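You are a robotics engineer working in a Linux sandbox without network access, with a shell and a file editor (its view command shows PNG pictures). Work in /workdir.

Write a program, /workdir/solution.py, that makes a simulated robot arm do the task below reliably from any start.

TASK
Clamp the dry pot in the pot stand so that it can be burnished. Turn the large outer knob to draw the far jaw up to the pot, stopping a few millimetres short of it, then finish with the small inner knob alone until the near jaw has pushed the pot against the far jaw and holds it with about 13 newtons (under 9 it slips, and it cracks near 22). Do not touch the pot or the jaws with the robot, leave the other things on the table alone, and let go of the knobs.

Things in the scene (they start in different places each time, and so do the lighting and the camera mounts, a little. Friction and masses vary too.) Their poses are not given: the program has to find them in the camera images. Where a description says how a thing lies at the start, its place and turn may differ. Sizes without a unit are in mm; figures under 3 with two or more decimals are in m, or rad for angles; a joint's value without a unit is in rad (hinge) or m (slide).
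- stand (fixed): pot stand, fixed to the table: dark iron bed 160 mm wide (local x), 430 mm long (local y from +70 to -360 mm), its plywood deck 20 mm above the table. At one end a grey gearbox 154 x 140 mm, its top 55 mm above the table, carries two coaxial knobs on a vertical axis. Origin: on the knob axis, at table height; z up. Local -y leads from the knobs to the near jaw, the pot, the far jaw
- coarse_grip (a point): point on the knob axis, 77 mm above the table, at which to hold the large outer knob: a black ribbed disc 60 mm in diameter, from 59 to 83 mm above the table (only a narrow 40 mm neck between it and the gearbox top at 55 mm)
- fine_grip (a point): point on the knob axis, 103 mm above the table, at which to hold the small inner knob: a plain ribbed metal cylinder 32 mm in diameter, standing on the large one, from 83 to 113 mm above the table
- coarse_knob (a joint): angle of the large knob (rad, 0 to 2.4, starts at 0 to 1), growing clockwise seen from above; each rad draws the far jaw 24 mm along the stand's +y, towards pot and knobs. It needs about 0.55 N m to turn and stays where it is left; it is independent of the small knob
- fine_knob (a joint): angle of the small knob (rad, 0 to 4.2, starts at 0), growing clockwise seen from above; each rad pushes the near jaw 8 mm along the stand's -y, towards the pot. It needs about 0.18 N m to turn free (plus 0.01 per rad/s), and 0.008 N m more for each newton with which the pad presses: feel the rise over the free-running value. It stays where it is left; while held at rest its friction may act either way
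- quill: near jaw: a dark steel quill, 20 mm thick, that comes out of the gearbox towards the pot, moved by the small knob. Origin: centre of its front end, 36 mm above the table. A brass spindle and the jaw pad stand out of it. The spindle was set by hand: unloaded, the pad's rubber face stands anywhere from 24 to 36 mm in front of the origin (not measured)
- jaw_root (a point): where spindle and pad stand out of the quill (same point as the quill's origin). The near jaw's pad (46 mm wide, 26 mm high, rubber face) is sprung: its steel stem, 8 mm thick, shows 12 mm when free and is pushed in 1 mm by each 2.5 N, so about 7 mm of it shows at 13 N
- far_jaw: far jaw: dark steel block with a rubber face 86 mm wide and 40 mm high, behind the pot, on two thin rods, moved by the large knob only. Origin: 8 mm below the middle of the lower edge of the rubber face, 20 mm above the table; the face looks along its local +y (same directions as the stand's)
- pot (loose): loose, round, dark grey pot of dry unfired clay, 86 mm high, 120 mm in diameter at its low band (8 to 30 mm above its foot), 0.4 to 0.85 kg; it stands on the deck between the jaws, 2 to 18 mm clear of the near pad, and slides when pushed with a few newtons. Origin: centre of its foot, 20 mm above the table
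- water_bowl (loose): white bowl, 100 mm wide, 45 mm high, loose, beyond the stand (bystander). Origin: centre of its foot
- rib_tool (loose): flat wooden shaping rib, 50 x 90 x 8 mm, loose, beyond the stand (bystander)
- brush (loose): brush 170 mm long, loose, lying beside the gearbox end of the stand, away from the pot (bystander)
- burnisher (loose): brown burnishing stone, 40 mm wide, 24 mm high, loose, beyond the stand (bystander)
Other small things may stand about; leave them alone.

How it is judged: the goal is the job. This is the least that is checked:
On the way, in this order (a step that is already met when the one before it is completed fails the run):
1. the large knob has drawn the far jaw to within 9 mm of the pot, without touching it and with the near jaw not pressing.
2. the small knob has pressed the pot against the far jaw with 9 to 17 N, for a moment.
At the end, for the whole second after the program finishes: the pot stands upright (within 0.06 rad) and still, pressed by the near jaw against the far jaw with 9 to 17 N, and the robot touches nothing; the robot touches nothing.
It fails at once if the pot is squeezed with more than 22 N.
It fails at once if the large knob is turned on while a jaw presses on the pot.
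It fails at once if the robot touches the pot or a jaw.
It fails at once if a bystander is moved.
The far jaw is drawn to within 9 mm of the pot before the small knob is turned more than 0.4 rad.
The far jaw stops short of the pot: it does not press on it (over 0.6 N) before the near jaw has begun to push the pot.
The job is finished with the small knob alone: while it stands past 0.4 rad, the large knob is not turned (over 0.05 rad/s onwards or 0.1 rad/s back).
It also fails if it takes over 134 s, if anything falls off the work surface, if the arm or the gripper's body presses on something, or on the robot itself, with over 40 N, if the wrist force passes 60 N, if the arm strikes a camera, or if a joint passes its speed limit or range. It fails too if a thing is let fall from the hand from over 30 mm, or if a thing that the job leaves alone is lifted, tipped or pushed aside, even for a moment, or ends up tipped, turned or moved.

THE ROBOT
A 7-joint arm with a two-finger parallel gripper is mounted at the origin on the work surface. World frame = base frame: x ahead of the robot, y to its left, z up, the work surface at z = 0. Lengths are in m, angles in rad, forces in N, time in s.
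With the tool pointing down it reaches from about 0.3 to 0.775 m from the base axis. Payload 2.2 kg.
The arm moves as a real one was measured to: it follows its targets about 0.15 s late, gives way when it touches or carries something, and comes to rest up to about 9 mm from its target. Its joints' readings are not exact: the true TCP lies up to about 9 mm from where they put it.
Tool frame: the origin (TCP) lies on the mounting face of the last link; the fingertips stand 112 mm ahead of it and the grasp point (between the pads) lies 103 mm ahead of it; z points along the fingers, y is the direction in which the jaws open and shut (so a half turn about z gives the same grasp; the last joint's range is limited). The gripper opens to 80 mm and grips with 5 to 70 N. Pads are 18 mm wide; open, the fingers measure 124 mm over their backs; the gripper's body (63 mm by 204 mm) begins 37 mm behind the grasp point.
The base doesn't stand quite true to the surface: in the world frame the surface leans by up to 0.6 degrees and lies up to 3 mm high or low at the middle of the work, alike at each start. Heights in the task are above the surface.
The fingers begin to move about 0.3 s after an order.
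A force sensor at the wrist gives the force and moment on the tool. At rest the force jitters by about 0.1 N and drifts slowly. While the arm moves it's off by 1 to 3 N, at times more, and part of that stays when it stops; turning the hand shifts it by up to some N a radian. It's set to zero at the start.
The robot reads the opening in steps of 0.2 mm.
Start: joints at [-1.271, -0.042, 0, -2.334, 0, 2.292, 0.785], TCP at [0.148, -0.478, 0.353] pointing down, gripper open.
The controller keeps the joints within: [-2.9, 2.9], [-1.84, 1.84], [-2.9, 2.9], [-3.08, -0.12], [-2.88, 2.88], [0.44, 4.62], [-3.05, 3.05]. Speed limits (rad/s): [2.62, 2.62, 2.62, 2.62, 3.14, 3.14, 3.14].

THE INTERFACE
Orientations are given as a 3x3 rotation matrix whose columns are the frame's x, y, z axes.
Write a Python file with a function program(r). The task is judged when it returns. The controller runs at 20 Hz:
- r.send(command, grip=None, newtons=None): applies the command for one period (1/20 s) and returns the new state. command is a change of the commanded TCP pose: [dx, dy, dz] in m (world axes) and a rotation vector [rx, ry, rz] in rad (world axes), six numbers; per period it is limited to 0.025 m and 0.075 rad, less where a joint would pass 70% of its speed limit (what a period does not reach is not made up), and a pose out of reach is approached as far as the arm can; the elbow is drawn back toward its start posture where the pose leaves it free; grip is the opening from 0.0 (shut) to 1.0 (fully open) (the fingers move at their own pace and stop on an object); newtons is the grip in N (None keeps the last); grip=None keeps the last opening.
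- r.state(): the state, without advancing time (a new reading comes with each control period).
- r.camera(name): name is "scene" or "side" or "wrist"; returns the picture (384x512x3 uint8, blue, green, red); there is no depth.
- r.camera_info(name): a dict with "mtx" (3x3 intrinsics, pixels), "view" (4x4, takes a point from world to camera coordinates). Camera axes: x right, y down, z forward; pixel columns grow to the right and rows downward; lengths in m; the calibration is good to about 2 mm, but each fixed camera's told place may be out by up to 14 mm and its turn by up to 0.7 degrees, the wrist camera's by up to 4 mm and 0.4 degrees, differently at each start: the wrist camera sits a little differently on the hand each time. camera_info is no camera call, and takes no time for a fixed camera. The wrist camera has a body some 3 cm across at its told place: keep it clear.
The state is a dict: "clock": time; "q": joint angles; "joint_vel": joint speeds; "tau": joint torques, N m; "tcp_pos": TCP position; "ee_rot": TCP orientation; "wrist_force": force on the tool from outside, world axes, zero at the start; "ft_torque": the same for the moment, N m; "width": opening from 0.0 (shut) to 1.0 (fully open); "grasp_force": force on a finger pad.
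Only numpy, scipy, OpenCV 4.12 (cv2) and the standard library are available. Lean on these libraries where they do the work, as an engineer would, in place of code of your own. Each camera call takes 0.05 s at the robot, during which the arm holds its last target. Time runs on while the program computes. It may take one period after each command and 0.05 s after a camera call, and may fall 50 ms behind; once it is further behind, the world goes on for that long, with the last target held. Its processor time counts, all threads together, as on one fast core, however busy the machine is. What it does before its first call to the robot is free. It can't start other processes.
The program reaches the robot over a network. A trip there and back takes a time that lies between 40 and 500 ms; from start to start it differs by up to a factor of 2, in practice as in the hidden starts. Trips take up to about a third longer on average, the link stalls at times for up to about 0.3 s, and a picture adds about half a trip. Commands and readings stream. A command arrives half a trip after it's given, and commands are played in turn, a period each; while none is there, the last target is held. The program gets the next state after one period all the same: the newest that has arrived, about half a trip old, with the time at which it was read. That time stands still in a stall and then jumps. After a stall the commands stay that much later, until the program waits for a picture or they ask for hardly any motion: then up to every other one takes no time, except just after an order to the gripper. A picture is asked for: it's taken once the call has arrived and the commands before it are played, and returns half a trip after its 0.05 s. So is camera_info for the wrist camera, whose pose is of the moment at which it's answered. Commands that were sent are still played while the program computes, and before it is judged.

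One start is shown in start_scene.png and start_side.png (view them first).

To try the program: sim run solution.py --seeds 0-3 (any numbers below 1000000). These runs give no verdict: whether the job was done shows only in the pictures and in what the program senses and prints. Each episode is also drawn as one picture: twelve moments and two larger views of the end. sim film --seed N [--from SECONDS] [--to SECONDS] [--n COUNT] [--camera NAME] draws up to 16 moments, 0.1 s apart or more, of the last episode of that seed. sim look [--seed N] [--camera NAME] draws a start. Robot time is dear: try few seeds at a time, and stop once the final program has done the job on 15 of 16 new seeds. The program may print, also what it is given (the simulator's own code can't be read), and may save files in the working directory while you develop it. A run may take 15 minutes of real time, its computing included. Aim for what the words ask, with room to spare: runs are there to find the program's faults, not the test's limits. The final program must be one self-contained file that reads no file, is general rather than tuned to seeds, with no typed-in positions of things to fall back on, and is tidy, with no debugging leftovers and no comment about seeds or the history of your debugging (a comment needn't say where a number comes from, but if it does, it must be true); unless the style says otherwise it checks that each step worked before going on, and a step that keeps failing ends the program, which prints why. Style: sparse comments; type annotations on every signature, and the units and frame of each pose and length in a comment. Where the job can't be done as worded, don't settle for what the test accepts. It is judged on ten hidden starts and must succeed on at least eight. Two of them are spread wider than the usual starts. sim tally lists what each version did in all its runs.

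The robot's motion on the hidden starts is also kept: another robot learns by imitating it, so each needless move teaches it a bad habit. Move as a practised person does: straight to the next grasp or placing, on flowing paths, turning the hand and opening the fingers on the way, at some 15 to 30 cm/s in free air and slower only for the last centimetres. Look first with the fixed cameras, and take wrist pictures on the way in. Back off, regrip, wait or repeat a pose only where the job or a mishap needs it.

View /workdir/start_scene.png

View /workdir/start_side.png

```bash
cd /workdir; ls -la; sim --help; sim run --help; sim look --help; sim film --help; nproc; python3 -c "import matplotlib; print(matplotlib.__version__)"; python3 --version
```

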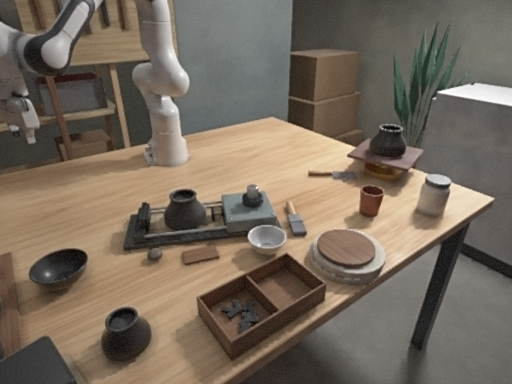

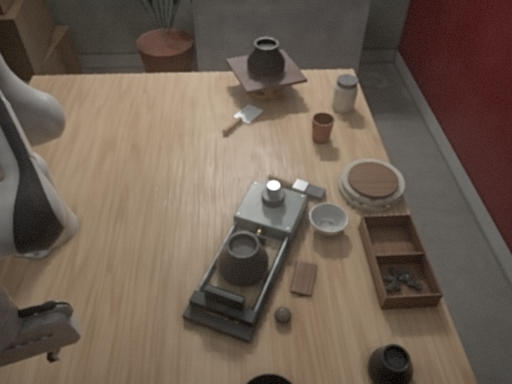

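```text
total 540
drwxr-xr-x  3 agent agent   4096 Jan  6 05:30 .
drwxr-xr-x 23 root  root    4096 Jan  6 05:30 ..
drwxr-xr-x  2 agent agent   4096 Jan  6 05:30 pics
-rw-r--r--  1 agent agent 285655 Jan  1  1970 start_scene.png
-rw-r--r--  1 agent agent 251908 Jan  1  1970 start_side.png
usage: sim [-h] {run,look,film,tally} ...

positional arguments:
  {run,look,film,tally}

options:
  -h, --help            show this help message and exit
usage: sim run [-h] [--seeds SEEDS] [--film] program

positional arguments:
  program

options:
  -h, --help     show this help message and exit
  --seeds SEEDS
  --film
usage: sim look [-h] [--seed SEED] [--camera CAMERA]

options:
  -h, --help       show this help message and exit
  --seed SEED
  --camera CAMERA
usage: sim film [-h] [--seed SEED] [--from START] [--to STOP] [--n N]
                [--camera CAMERA]

options:
  -h, --help       show this help message and exit
  --seed SEED
  --from START
  --to STOP
  --n N
  --camera CAMERA
4
Python 3.13.15
Traceback (most recent call last):
  File "<string>", line 1, in <module>
    import matplotlib; print(matplotlib.__version__)
    ^^^^^^^^^^^^^^^^^
ModuleNotFoundError: No module named 'matplotlib'
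```

```bash
cd /workdir; ls pics; for s in 0 1 2; do sim look --seed $s; done; sim look --seed 0 --camera wrist; ls pics; sim tally; pip list 2>/dev/null
```

```text
picture: /workdir/pics/look_1.png
picture: /workdir/pics/look_2.png
picture: /workdir/pics/look_3.png
picture: /workdir/pics/look_4.png
look_1.png
look_2.png
look_3.png
look_4.png
no runs yet
```

View /workdir/pics/look_1.png

View /workdir/pics/look_2.png

View /workdir/pics/look_3.png

View /workdir/pics/look_4.png

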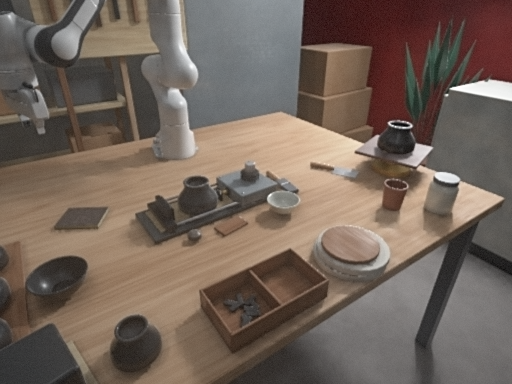

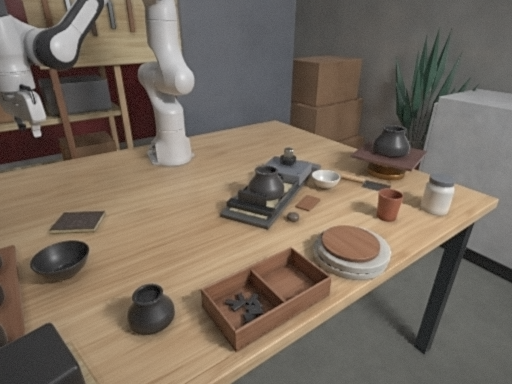

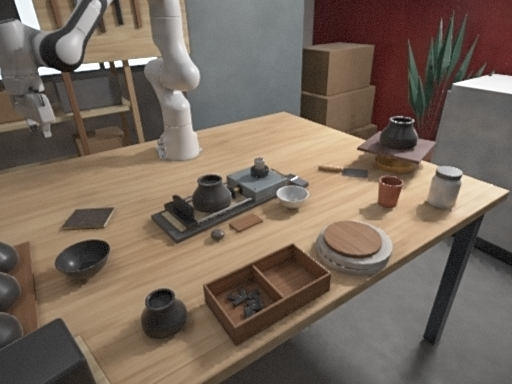

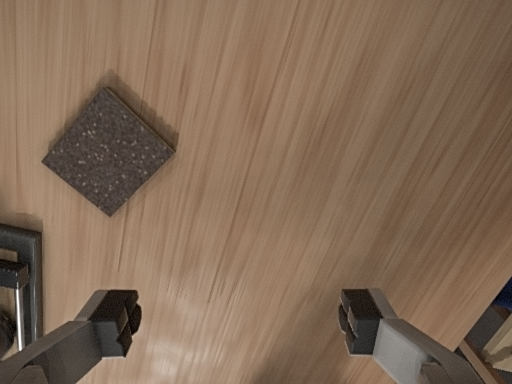

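```bash
cd /workdir; cat > dev/m.py <<'E'
import pickle,glob,cv2,numpy as np
np.set_printoptions(precision=4,suppress=True)
fs=sorted(glob.glob('data/p0_*'))
D=[pickle.load(open(f,'rb')) for f in fs]
cv2.imwrite('pics/a.png',np.vstack([np.hstack([d['side'] for d in D[i:i+3]]+[0*D[0]['side']]*(3-len(D[i:i+3]))) for i in (0,3,6)]))
cv2.imwrite('pics/b.png',np.vstack([np.hstack([d['scene'] for d in D[i:i+3]]+[0*D[0]['side']]*(3-len(D[i:i+3]))) for i in (0,3,6)]))
for d in D:
    T=np.eye(4);T[:3,:3]=d['s']['ee_rot'];T[:3,3]=d['s']['tcp_pos']
    print((np.linalg.inv(T)@np.linalg.inv(d['wrist_i']['view']))[:3].ravel(), d['wrist_i']['mtx'].ravel()[[0,2,5]],d['s2']['clock'])
E
python3 dev/m.py
```

View /workdir/pics/a.png

View /workdir/pics/b.png

View /workdir/pics/film_8_0.png

```text
[ 0.     -0.927  -0.3751  0.0826  1.      0.0002 -0.0005  0.0102  0.0005
 -0.3751  0.927   0.0203] [287.5602 255.5329 191.2391] 1.375
[ 0.     -0.927  -0.3751  0.0826  1.      0.0002 -0.0005  0.0102  0.0005
 -0.3751  0.927   0.0203] [287.5602 255.5329 191.2391] 2.2417
[-0.     -0.927  -0.3751  0.0826  1.      0.0002 -0.0005  0.0102  0.0005
 -0.3751  0.927   0.0204] [287.5602 255.5329 191.2391] 2.125
[ 0.     -0.927  -0.3751  0.0826  1.      0.0002 -0.0004  0.0102  0.0005
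 -0.3751  0.927   0.0203] [287.5602 255.5329 191.2391] 1.4083
[-0.     -0.927  -0.3751  0.0826  1.      0.0002 -0.0005  0.0102  0.0005
 -0.3751  0.927   0.0203] [287.5602 255.5329 191.2391] 1.6333
[ 0.     -0.927  -0.3751  0.0826  1.      0.0002 -0.0005  0.0101  0.0005
 -0.3751  0.927   0.0203] [287.5602 255.5329 191.2391] 1.875
[ 0.     -0.927  -0.3751  0.0826  1.      0.0002 -0.0005  0.0101  0.0005
 -0.3751  0.927   0.0203] [287.5602 255.5329 191.2391] 1.5917
[-0.     -0.927  -0.3751  0.0826  1.      0.0002 -0.0005  0.0102  0.0005
 -0.3751  0.927   0.0203] [287.5602 255.5329 191.2391] 2.4667
```

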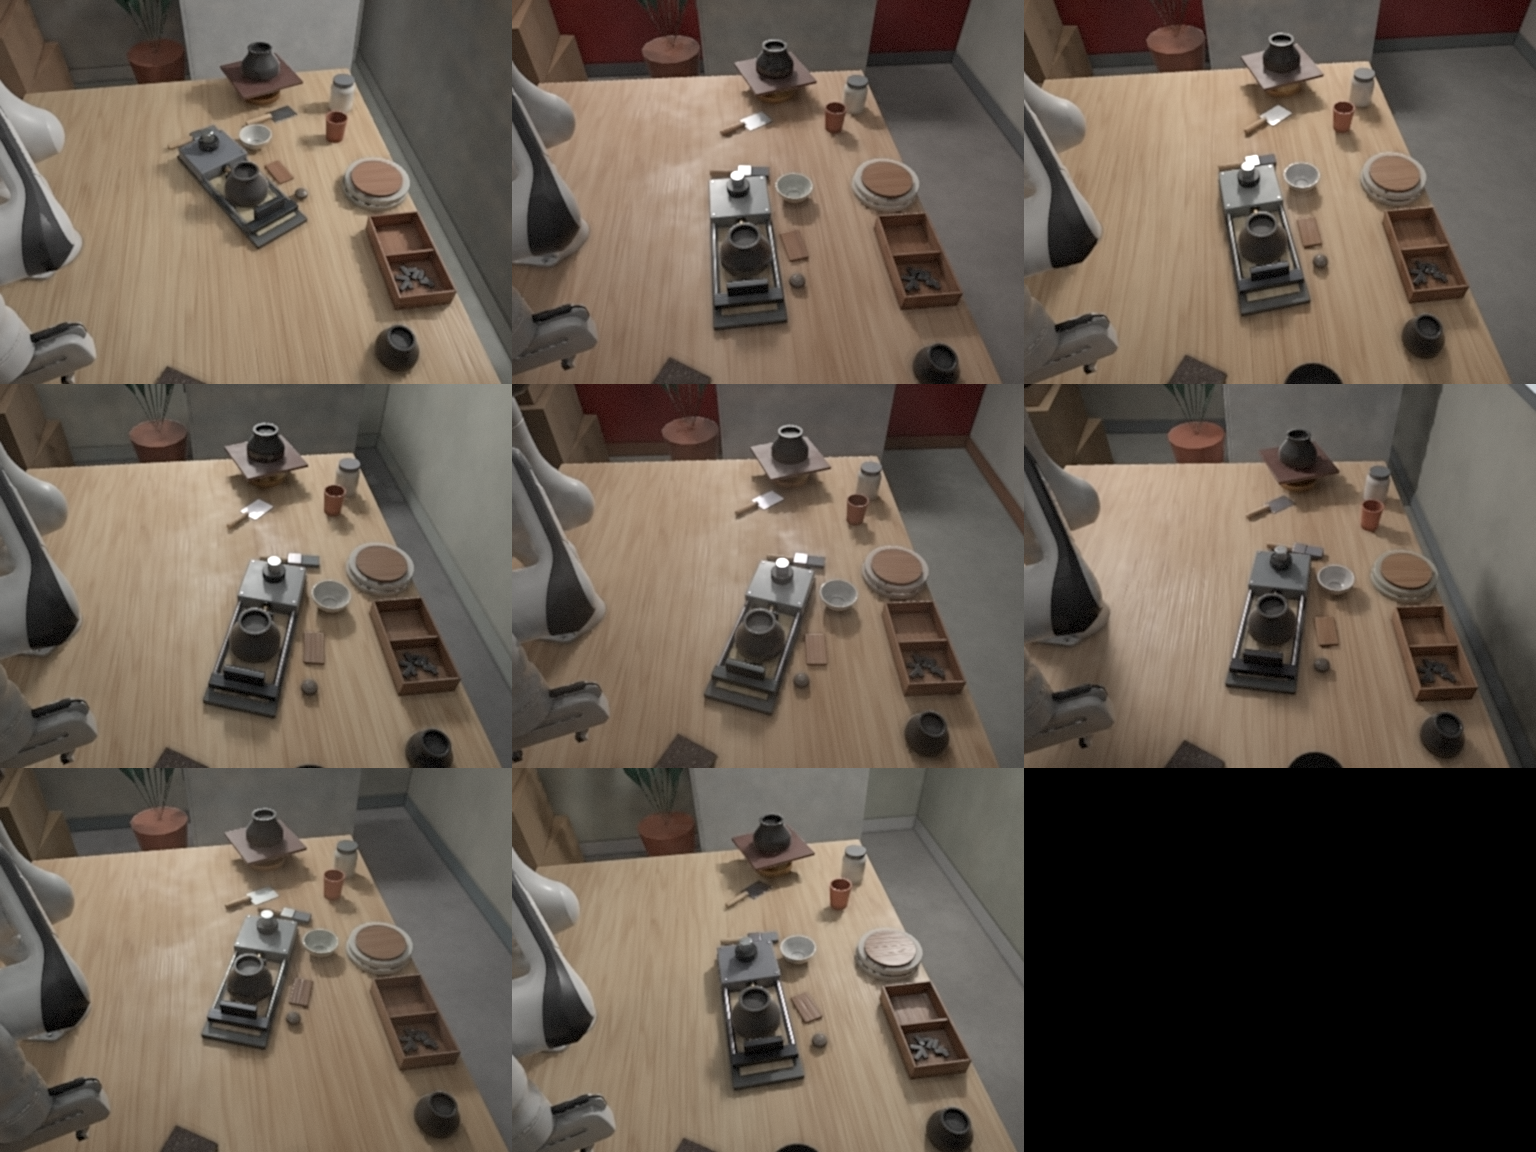

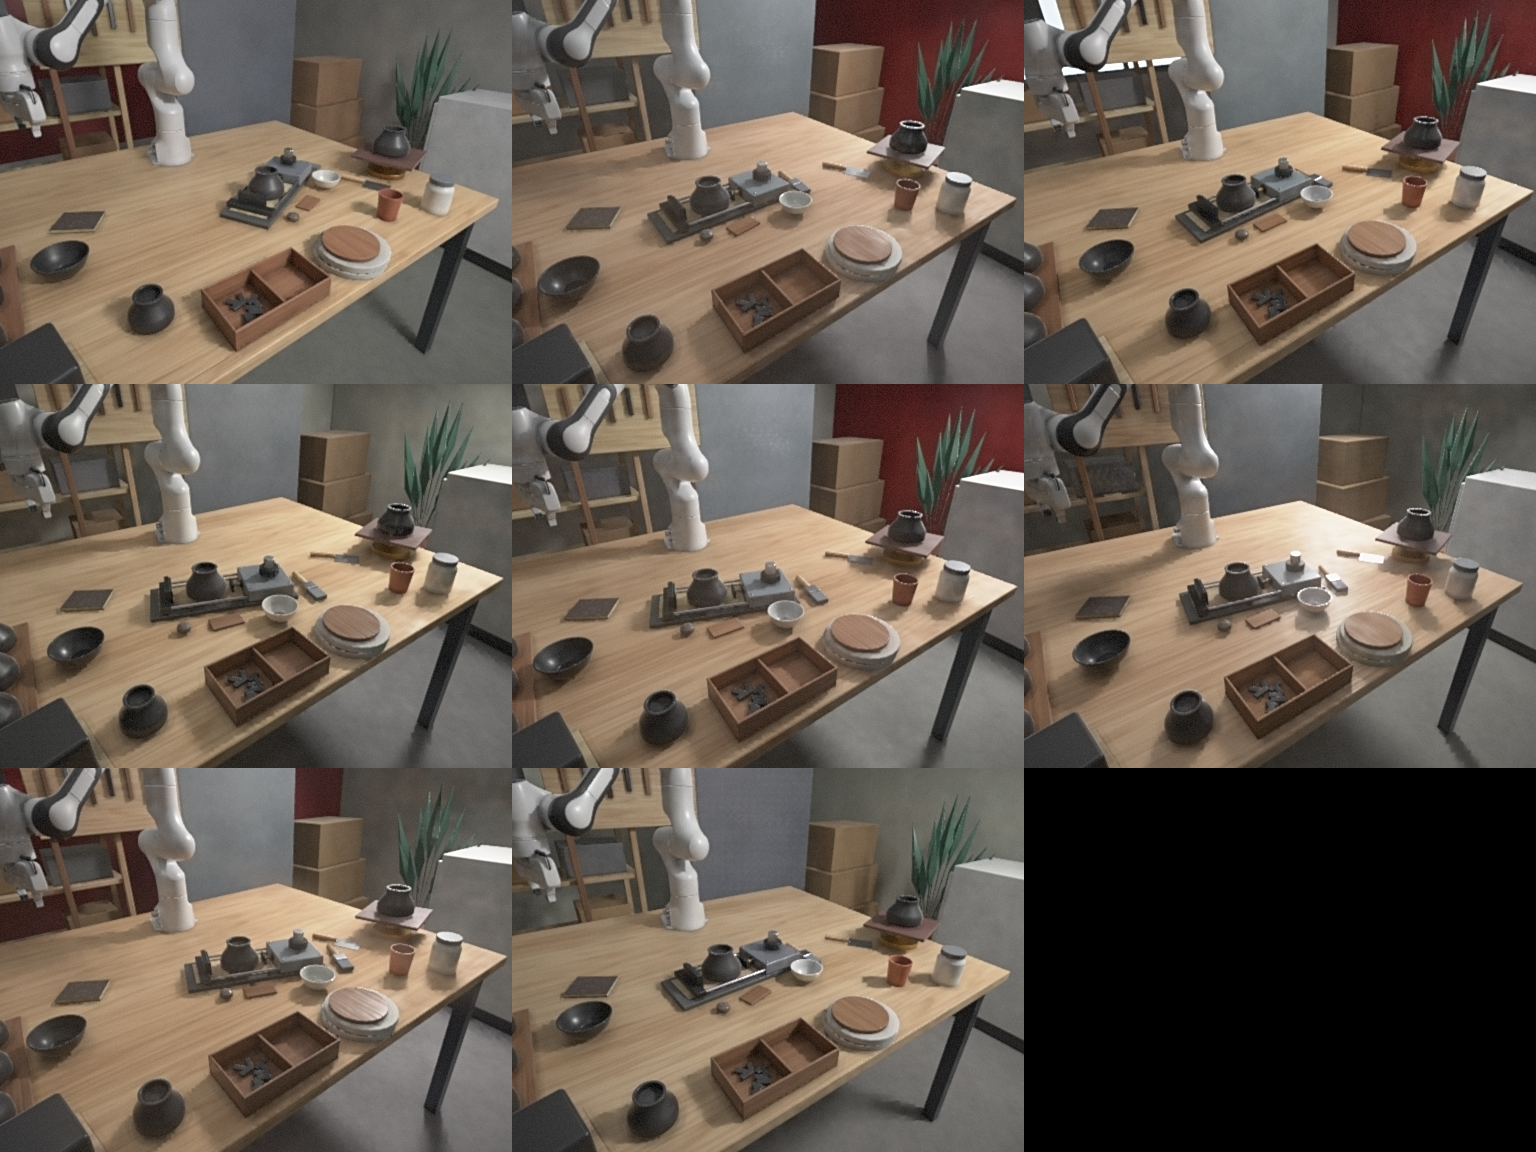

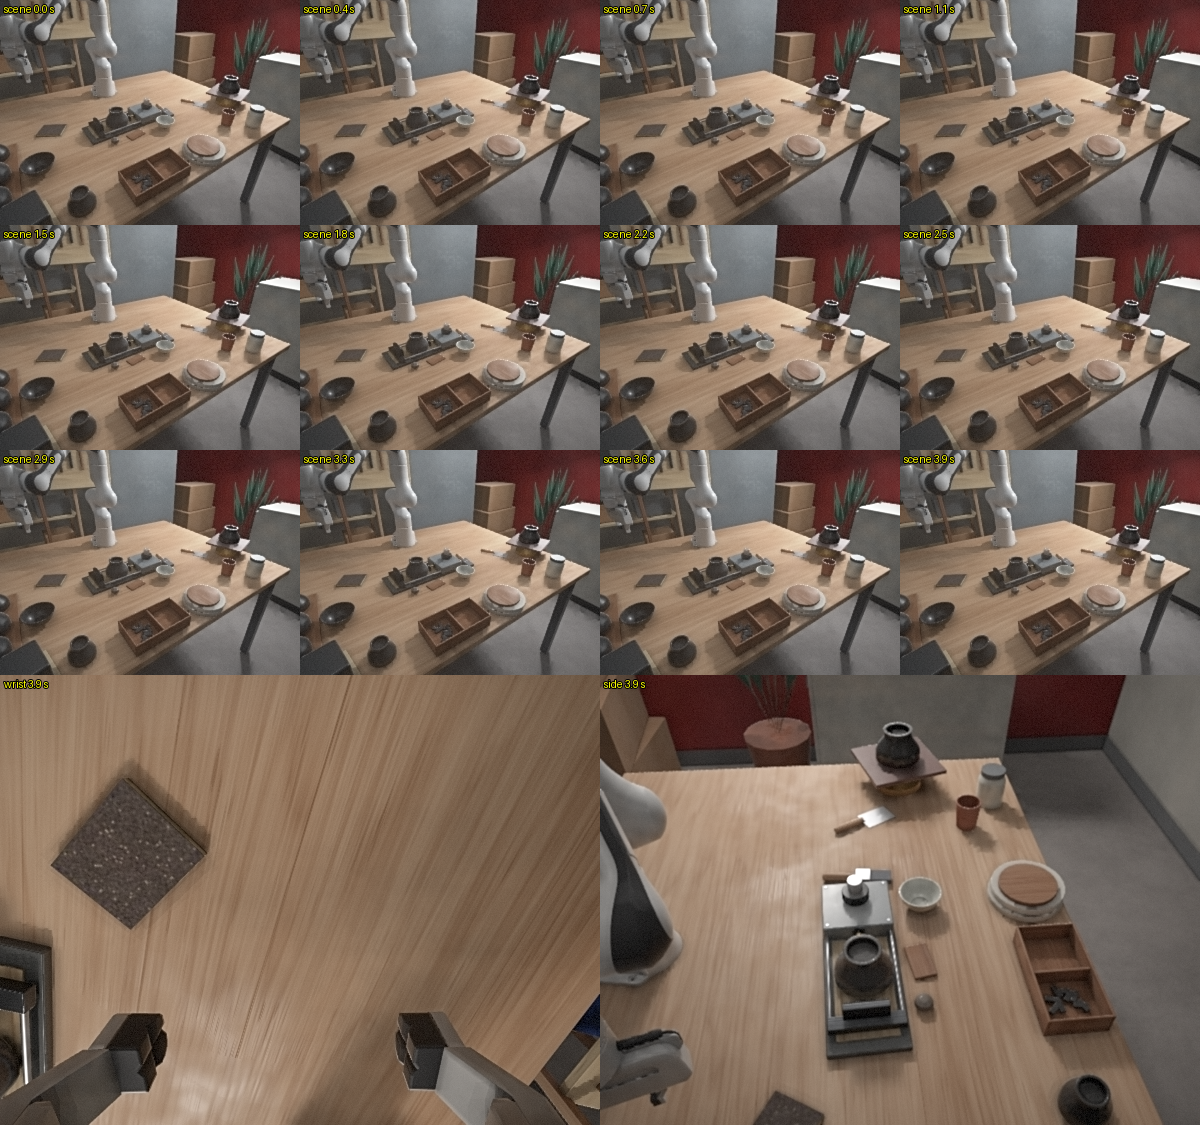

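```bash
cd /workdir; cat > dev/c.py <<'E'
import numpy as np, cv2
def rectify(img,info,z,x0=0.1,x1=1.0,y0=-0.55,y1=0.6,res=0.005):
    X,Y=np.meshgrid(np.arange(x0,x1,res),np.arange(y0,y1,res))
    P=np.stack([X,Y,0*X+z,0*X+1],-1)@(info['mtx']@info['view'][:3]).T
    return cv2.remap(img,(P[...,0]/P[...,2]).astype('f4'),(P[...,1]/P[...,2]).astype('f4'),cv2.INTER_LINEAR)
def greyness(img):
    f=cv2.GaussianBlur(img,(0,0),0.8).astype('f4')+2
    red=(f[...,2]-f[...,0])/(f[...,2]+f[...,0])
    wood=np.median(red[150:300,100:400])
    return np.clip((0.8-red/wood)/0.4,0,1)
def coarse(d):
    res=0.005
    m=np.minimum(rectify(greyness(d['side']),d['side_i'],0.025),1)+rectify(greyness(d['scene']),d['scene_i'],0.025)*0.5
    g=(np.arange(161)-80)*res; X,Y=np.meshgrid(g,g); best=(-1e9,)
    for a in np.radians(np.arange(0,360,3)):
        u=X*np.cos(a)+Y*np.sin(a); v=-X*np.sin(a)+Y*np.cos(a)
        ins=(abs(u)<.08)&(v<.07)&(v>-.36); out=(abs(u)<.11)&(v<.10)&(v>-.39)&~ins
        k=ins*(1+1.0*(v>-.07)); k=k/k.sum()-out/out.sum()
        s=cv2.filter2D(m,-1,k.astype('f4'),borderType=cv2.BORDER_CONSTANT); _,mx,_,l=cv2.minMaxLoc(s)
        if mx>best[0]: best=(mx,0.1+l[0]*res,-0.55+l[1]*res,(a+np.pi)%(2*np.pi)-np.pi)
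    return best,m
if __name__=='__main__':
    import pickle,glob,time
    o=[]
    for f in sorted(glob.glob('data/p0_*')):
        d=pickle.load(open(f,'rb')); t=time.time(); b,m=coarse(d); print(np.round(b,3),time.time()-t)
        o.append(np.vstack([rectify(d['side'],d['side_i'],.025),rectify(d['scene'],d['scene_i'],.025),cv2.cvtColor((m*170).astype('u1'),8)]))
    cv2.imwrite('pics/a.png',np.hstack(o))
E
python3 dev/c.py
```

View /workdir/pics/a.png

```text
[0.893 0.42  0.265 0.471] 0.34862208366394043
[0.826 0.44  0.12  0.052] 0.3315739631652832
[0.916 0.465 0.155 0.105] 0.3364131450653076
[ 0.837  0.565  0.055 -0.314] 0.3347432613372803
[ 0.778  0.525  0.045 -0.314] 0.3310837745666504
[ 0.737  0.52   0.12  -0.157] 0.33034229278564453
[ 0.77   0.535  0.18  -0.314] 0.3266472816467285
[0.843 0.46  0.165 0.052] 0.326831579208374
```

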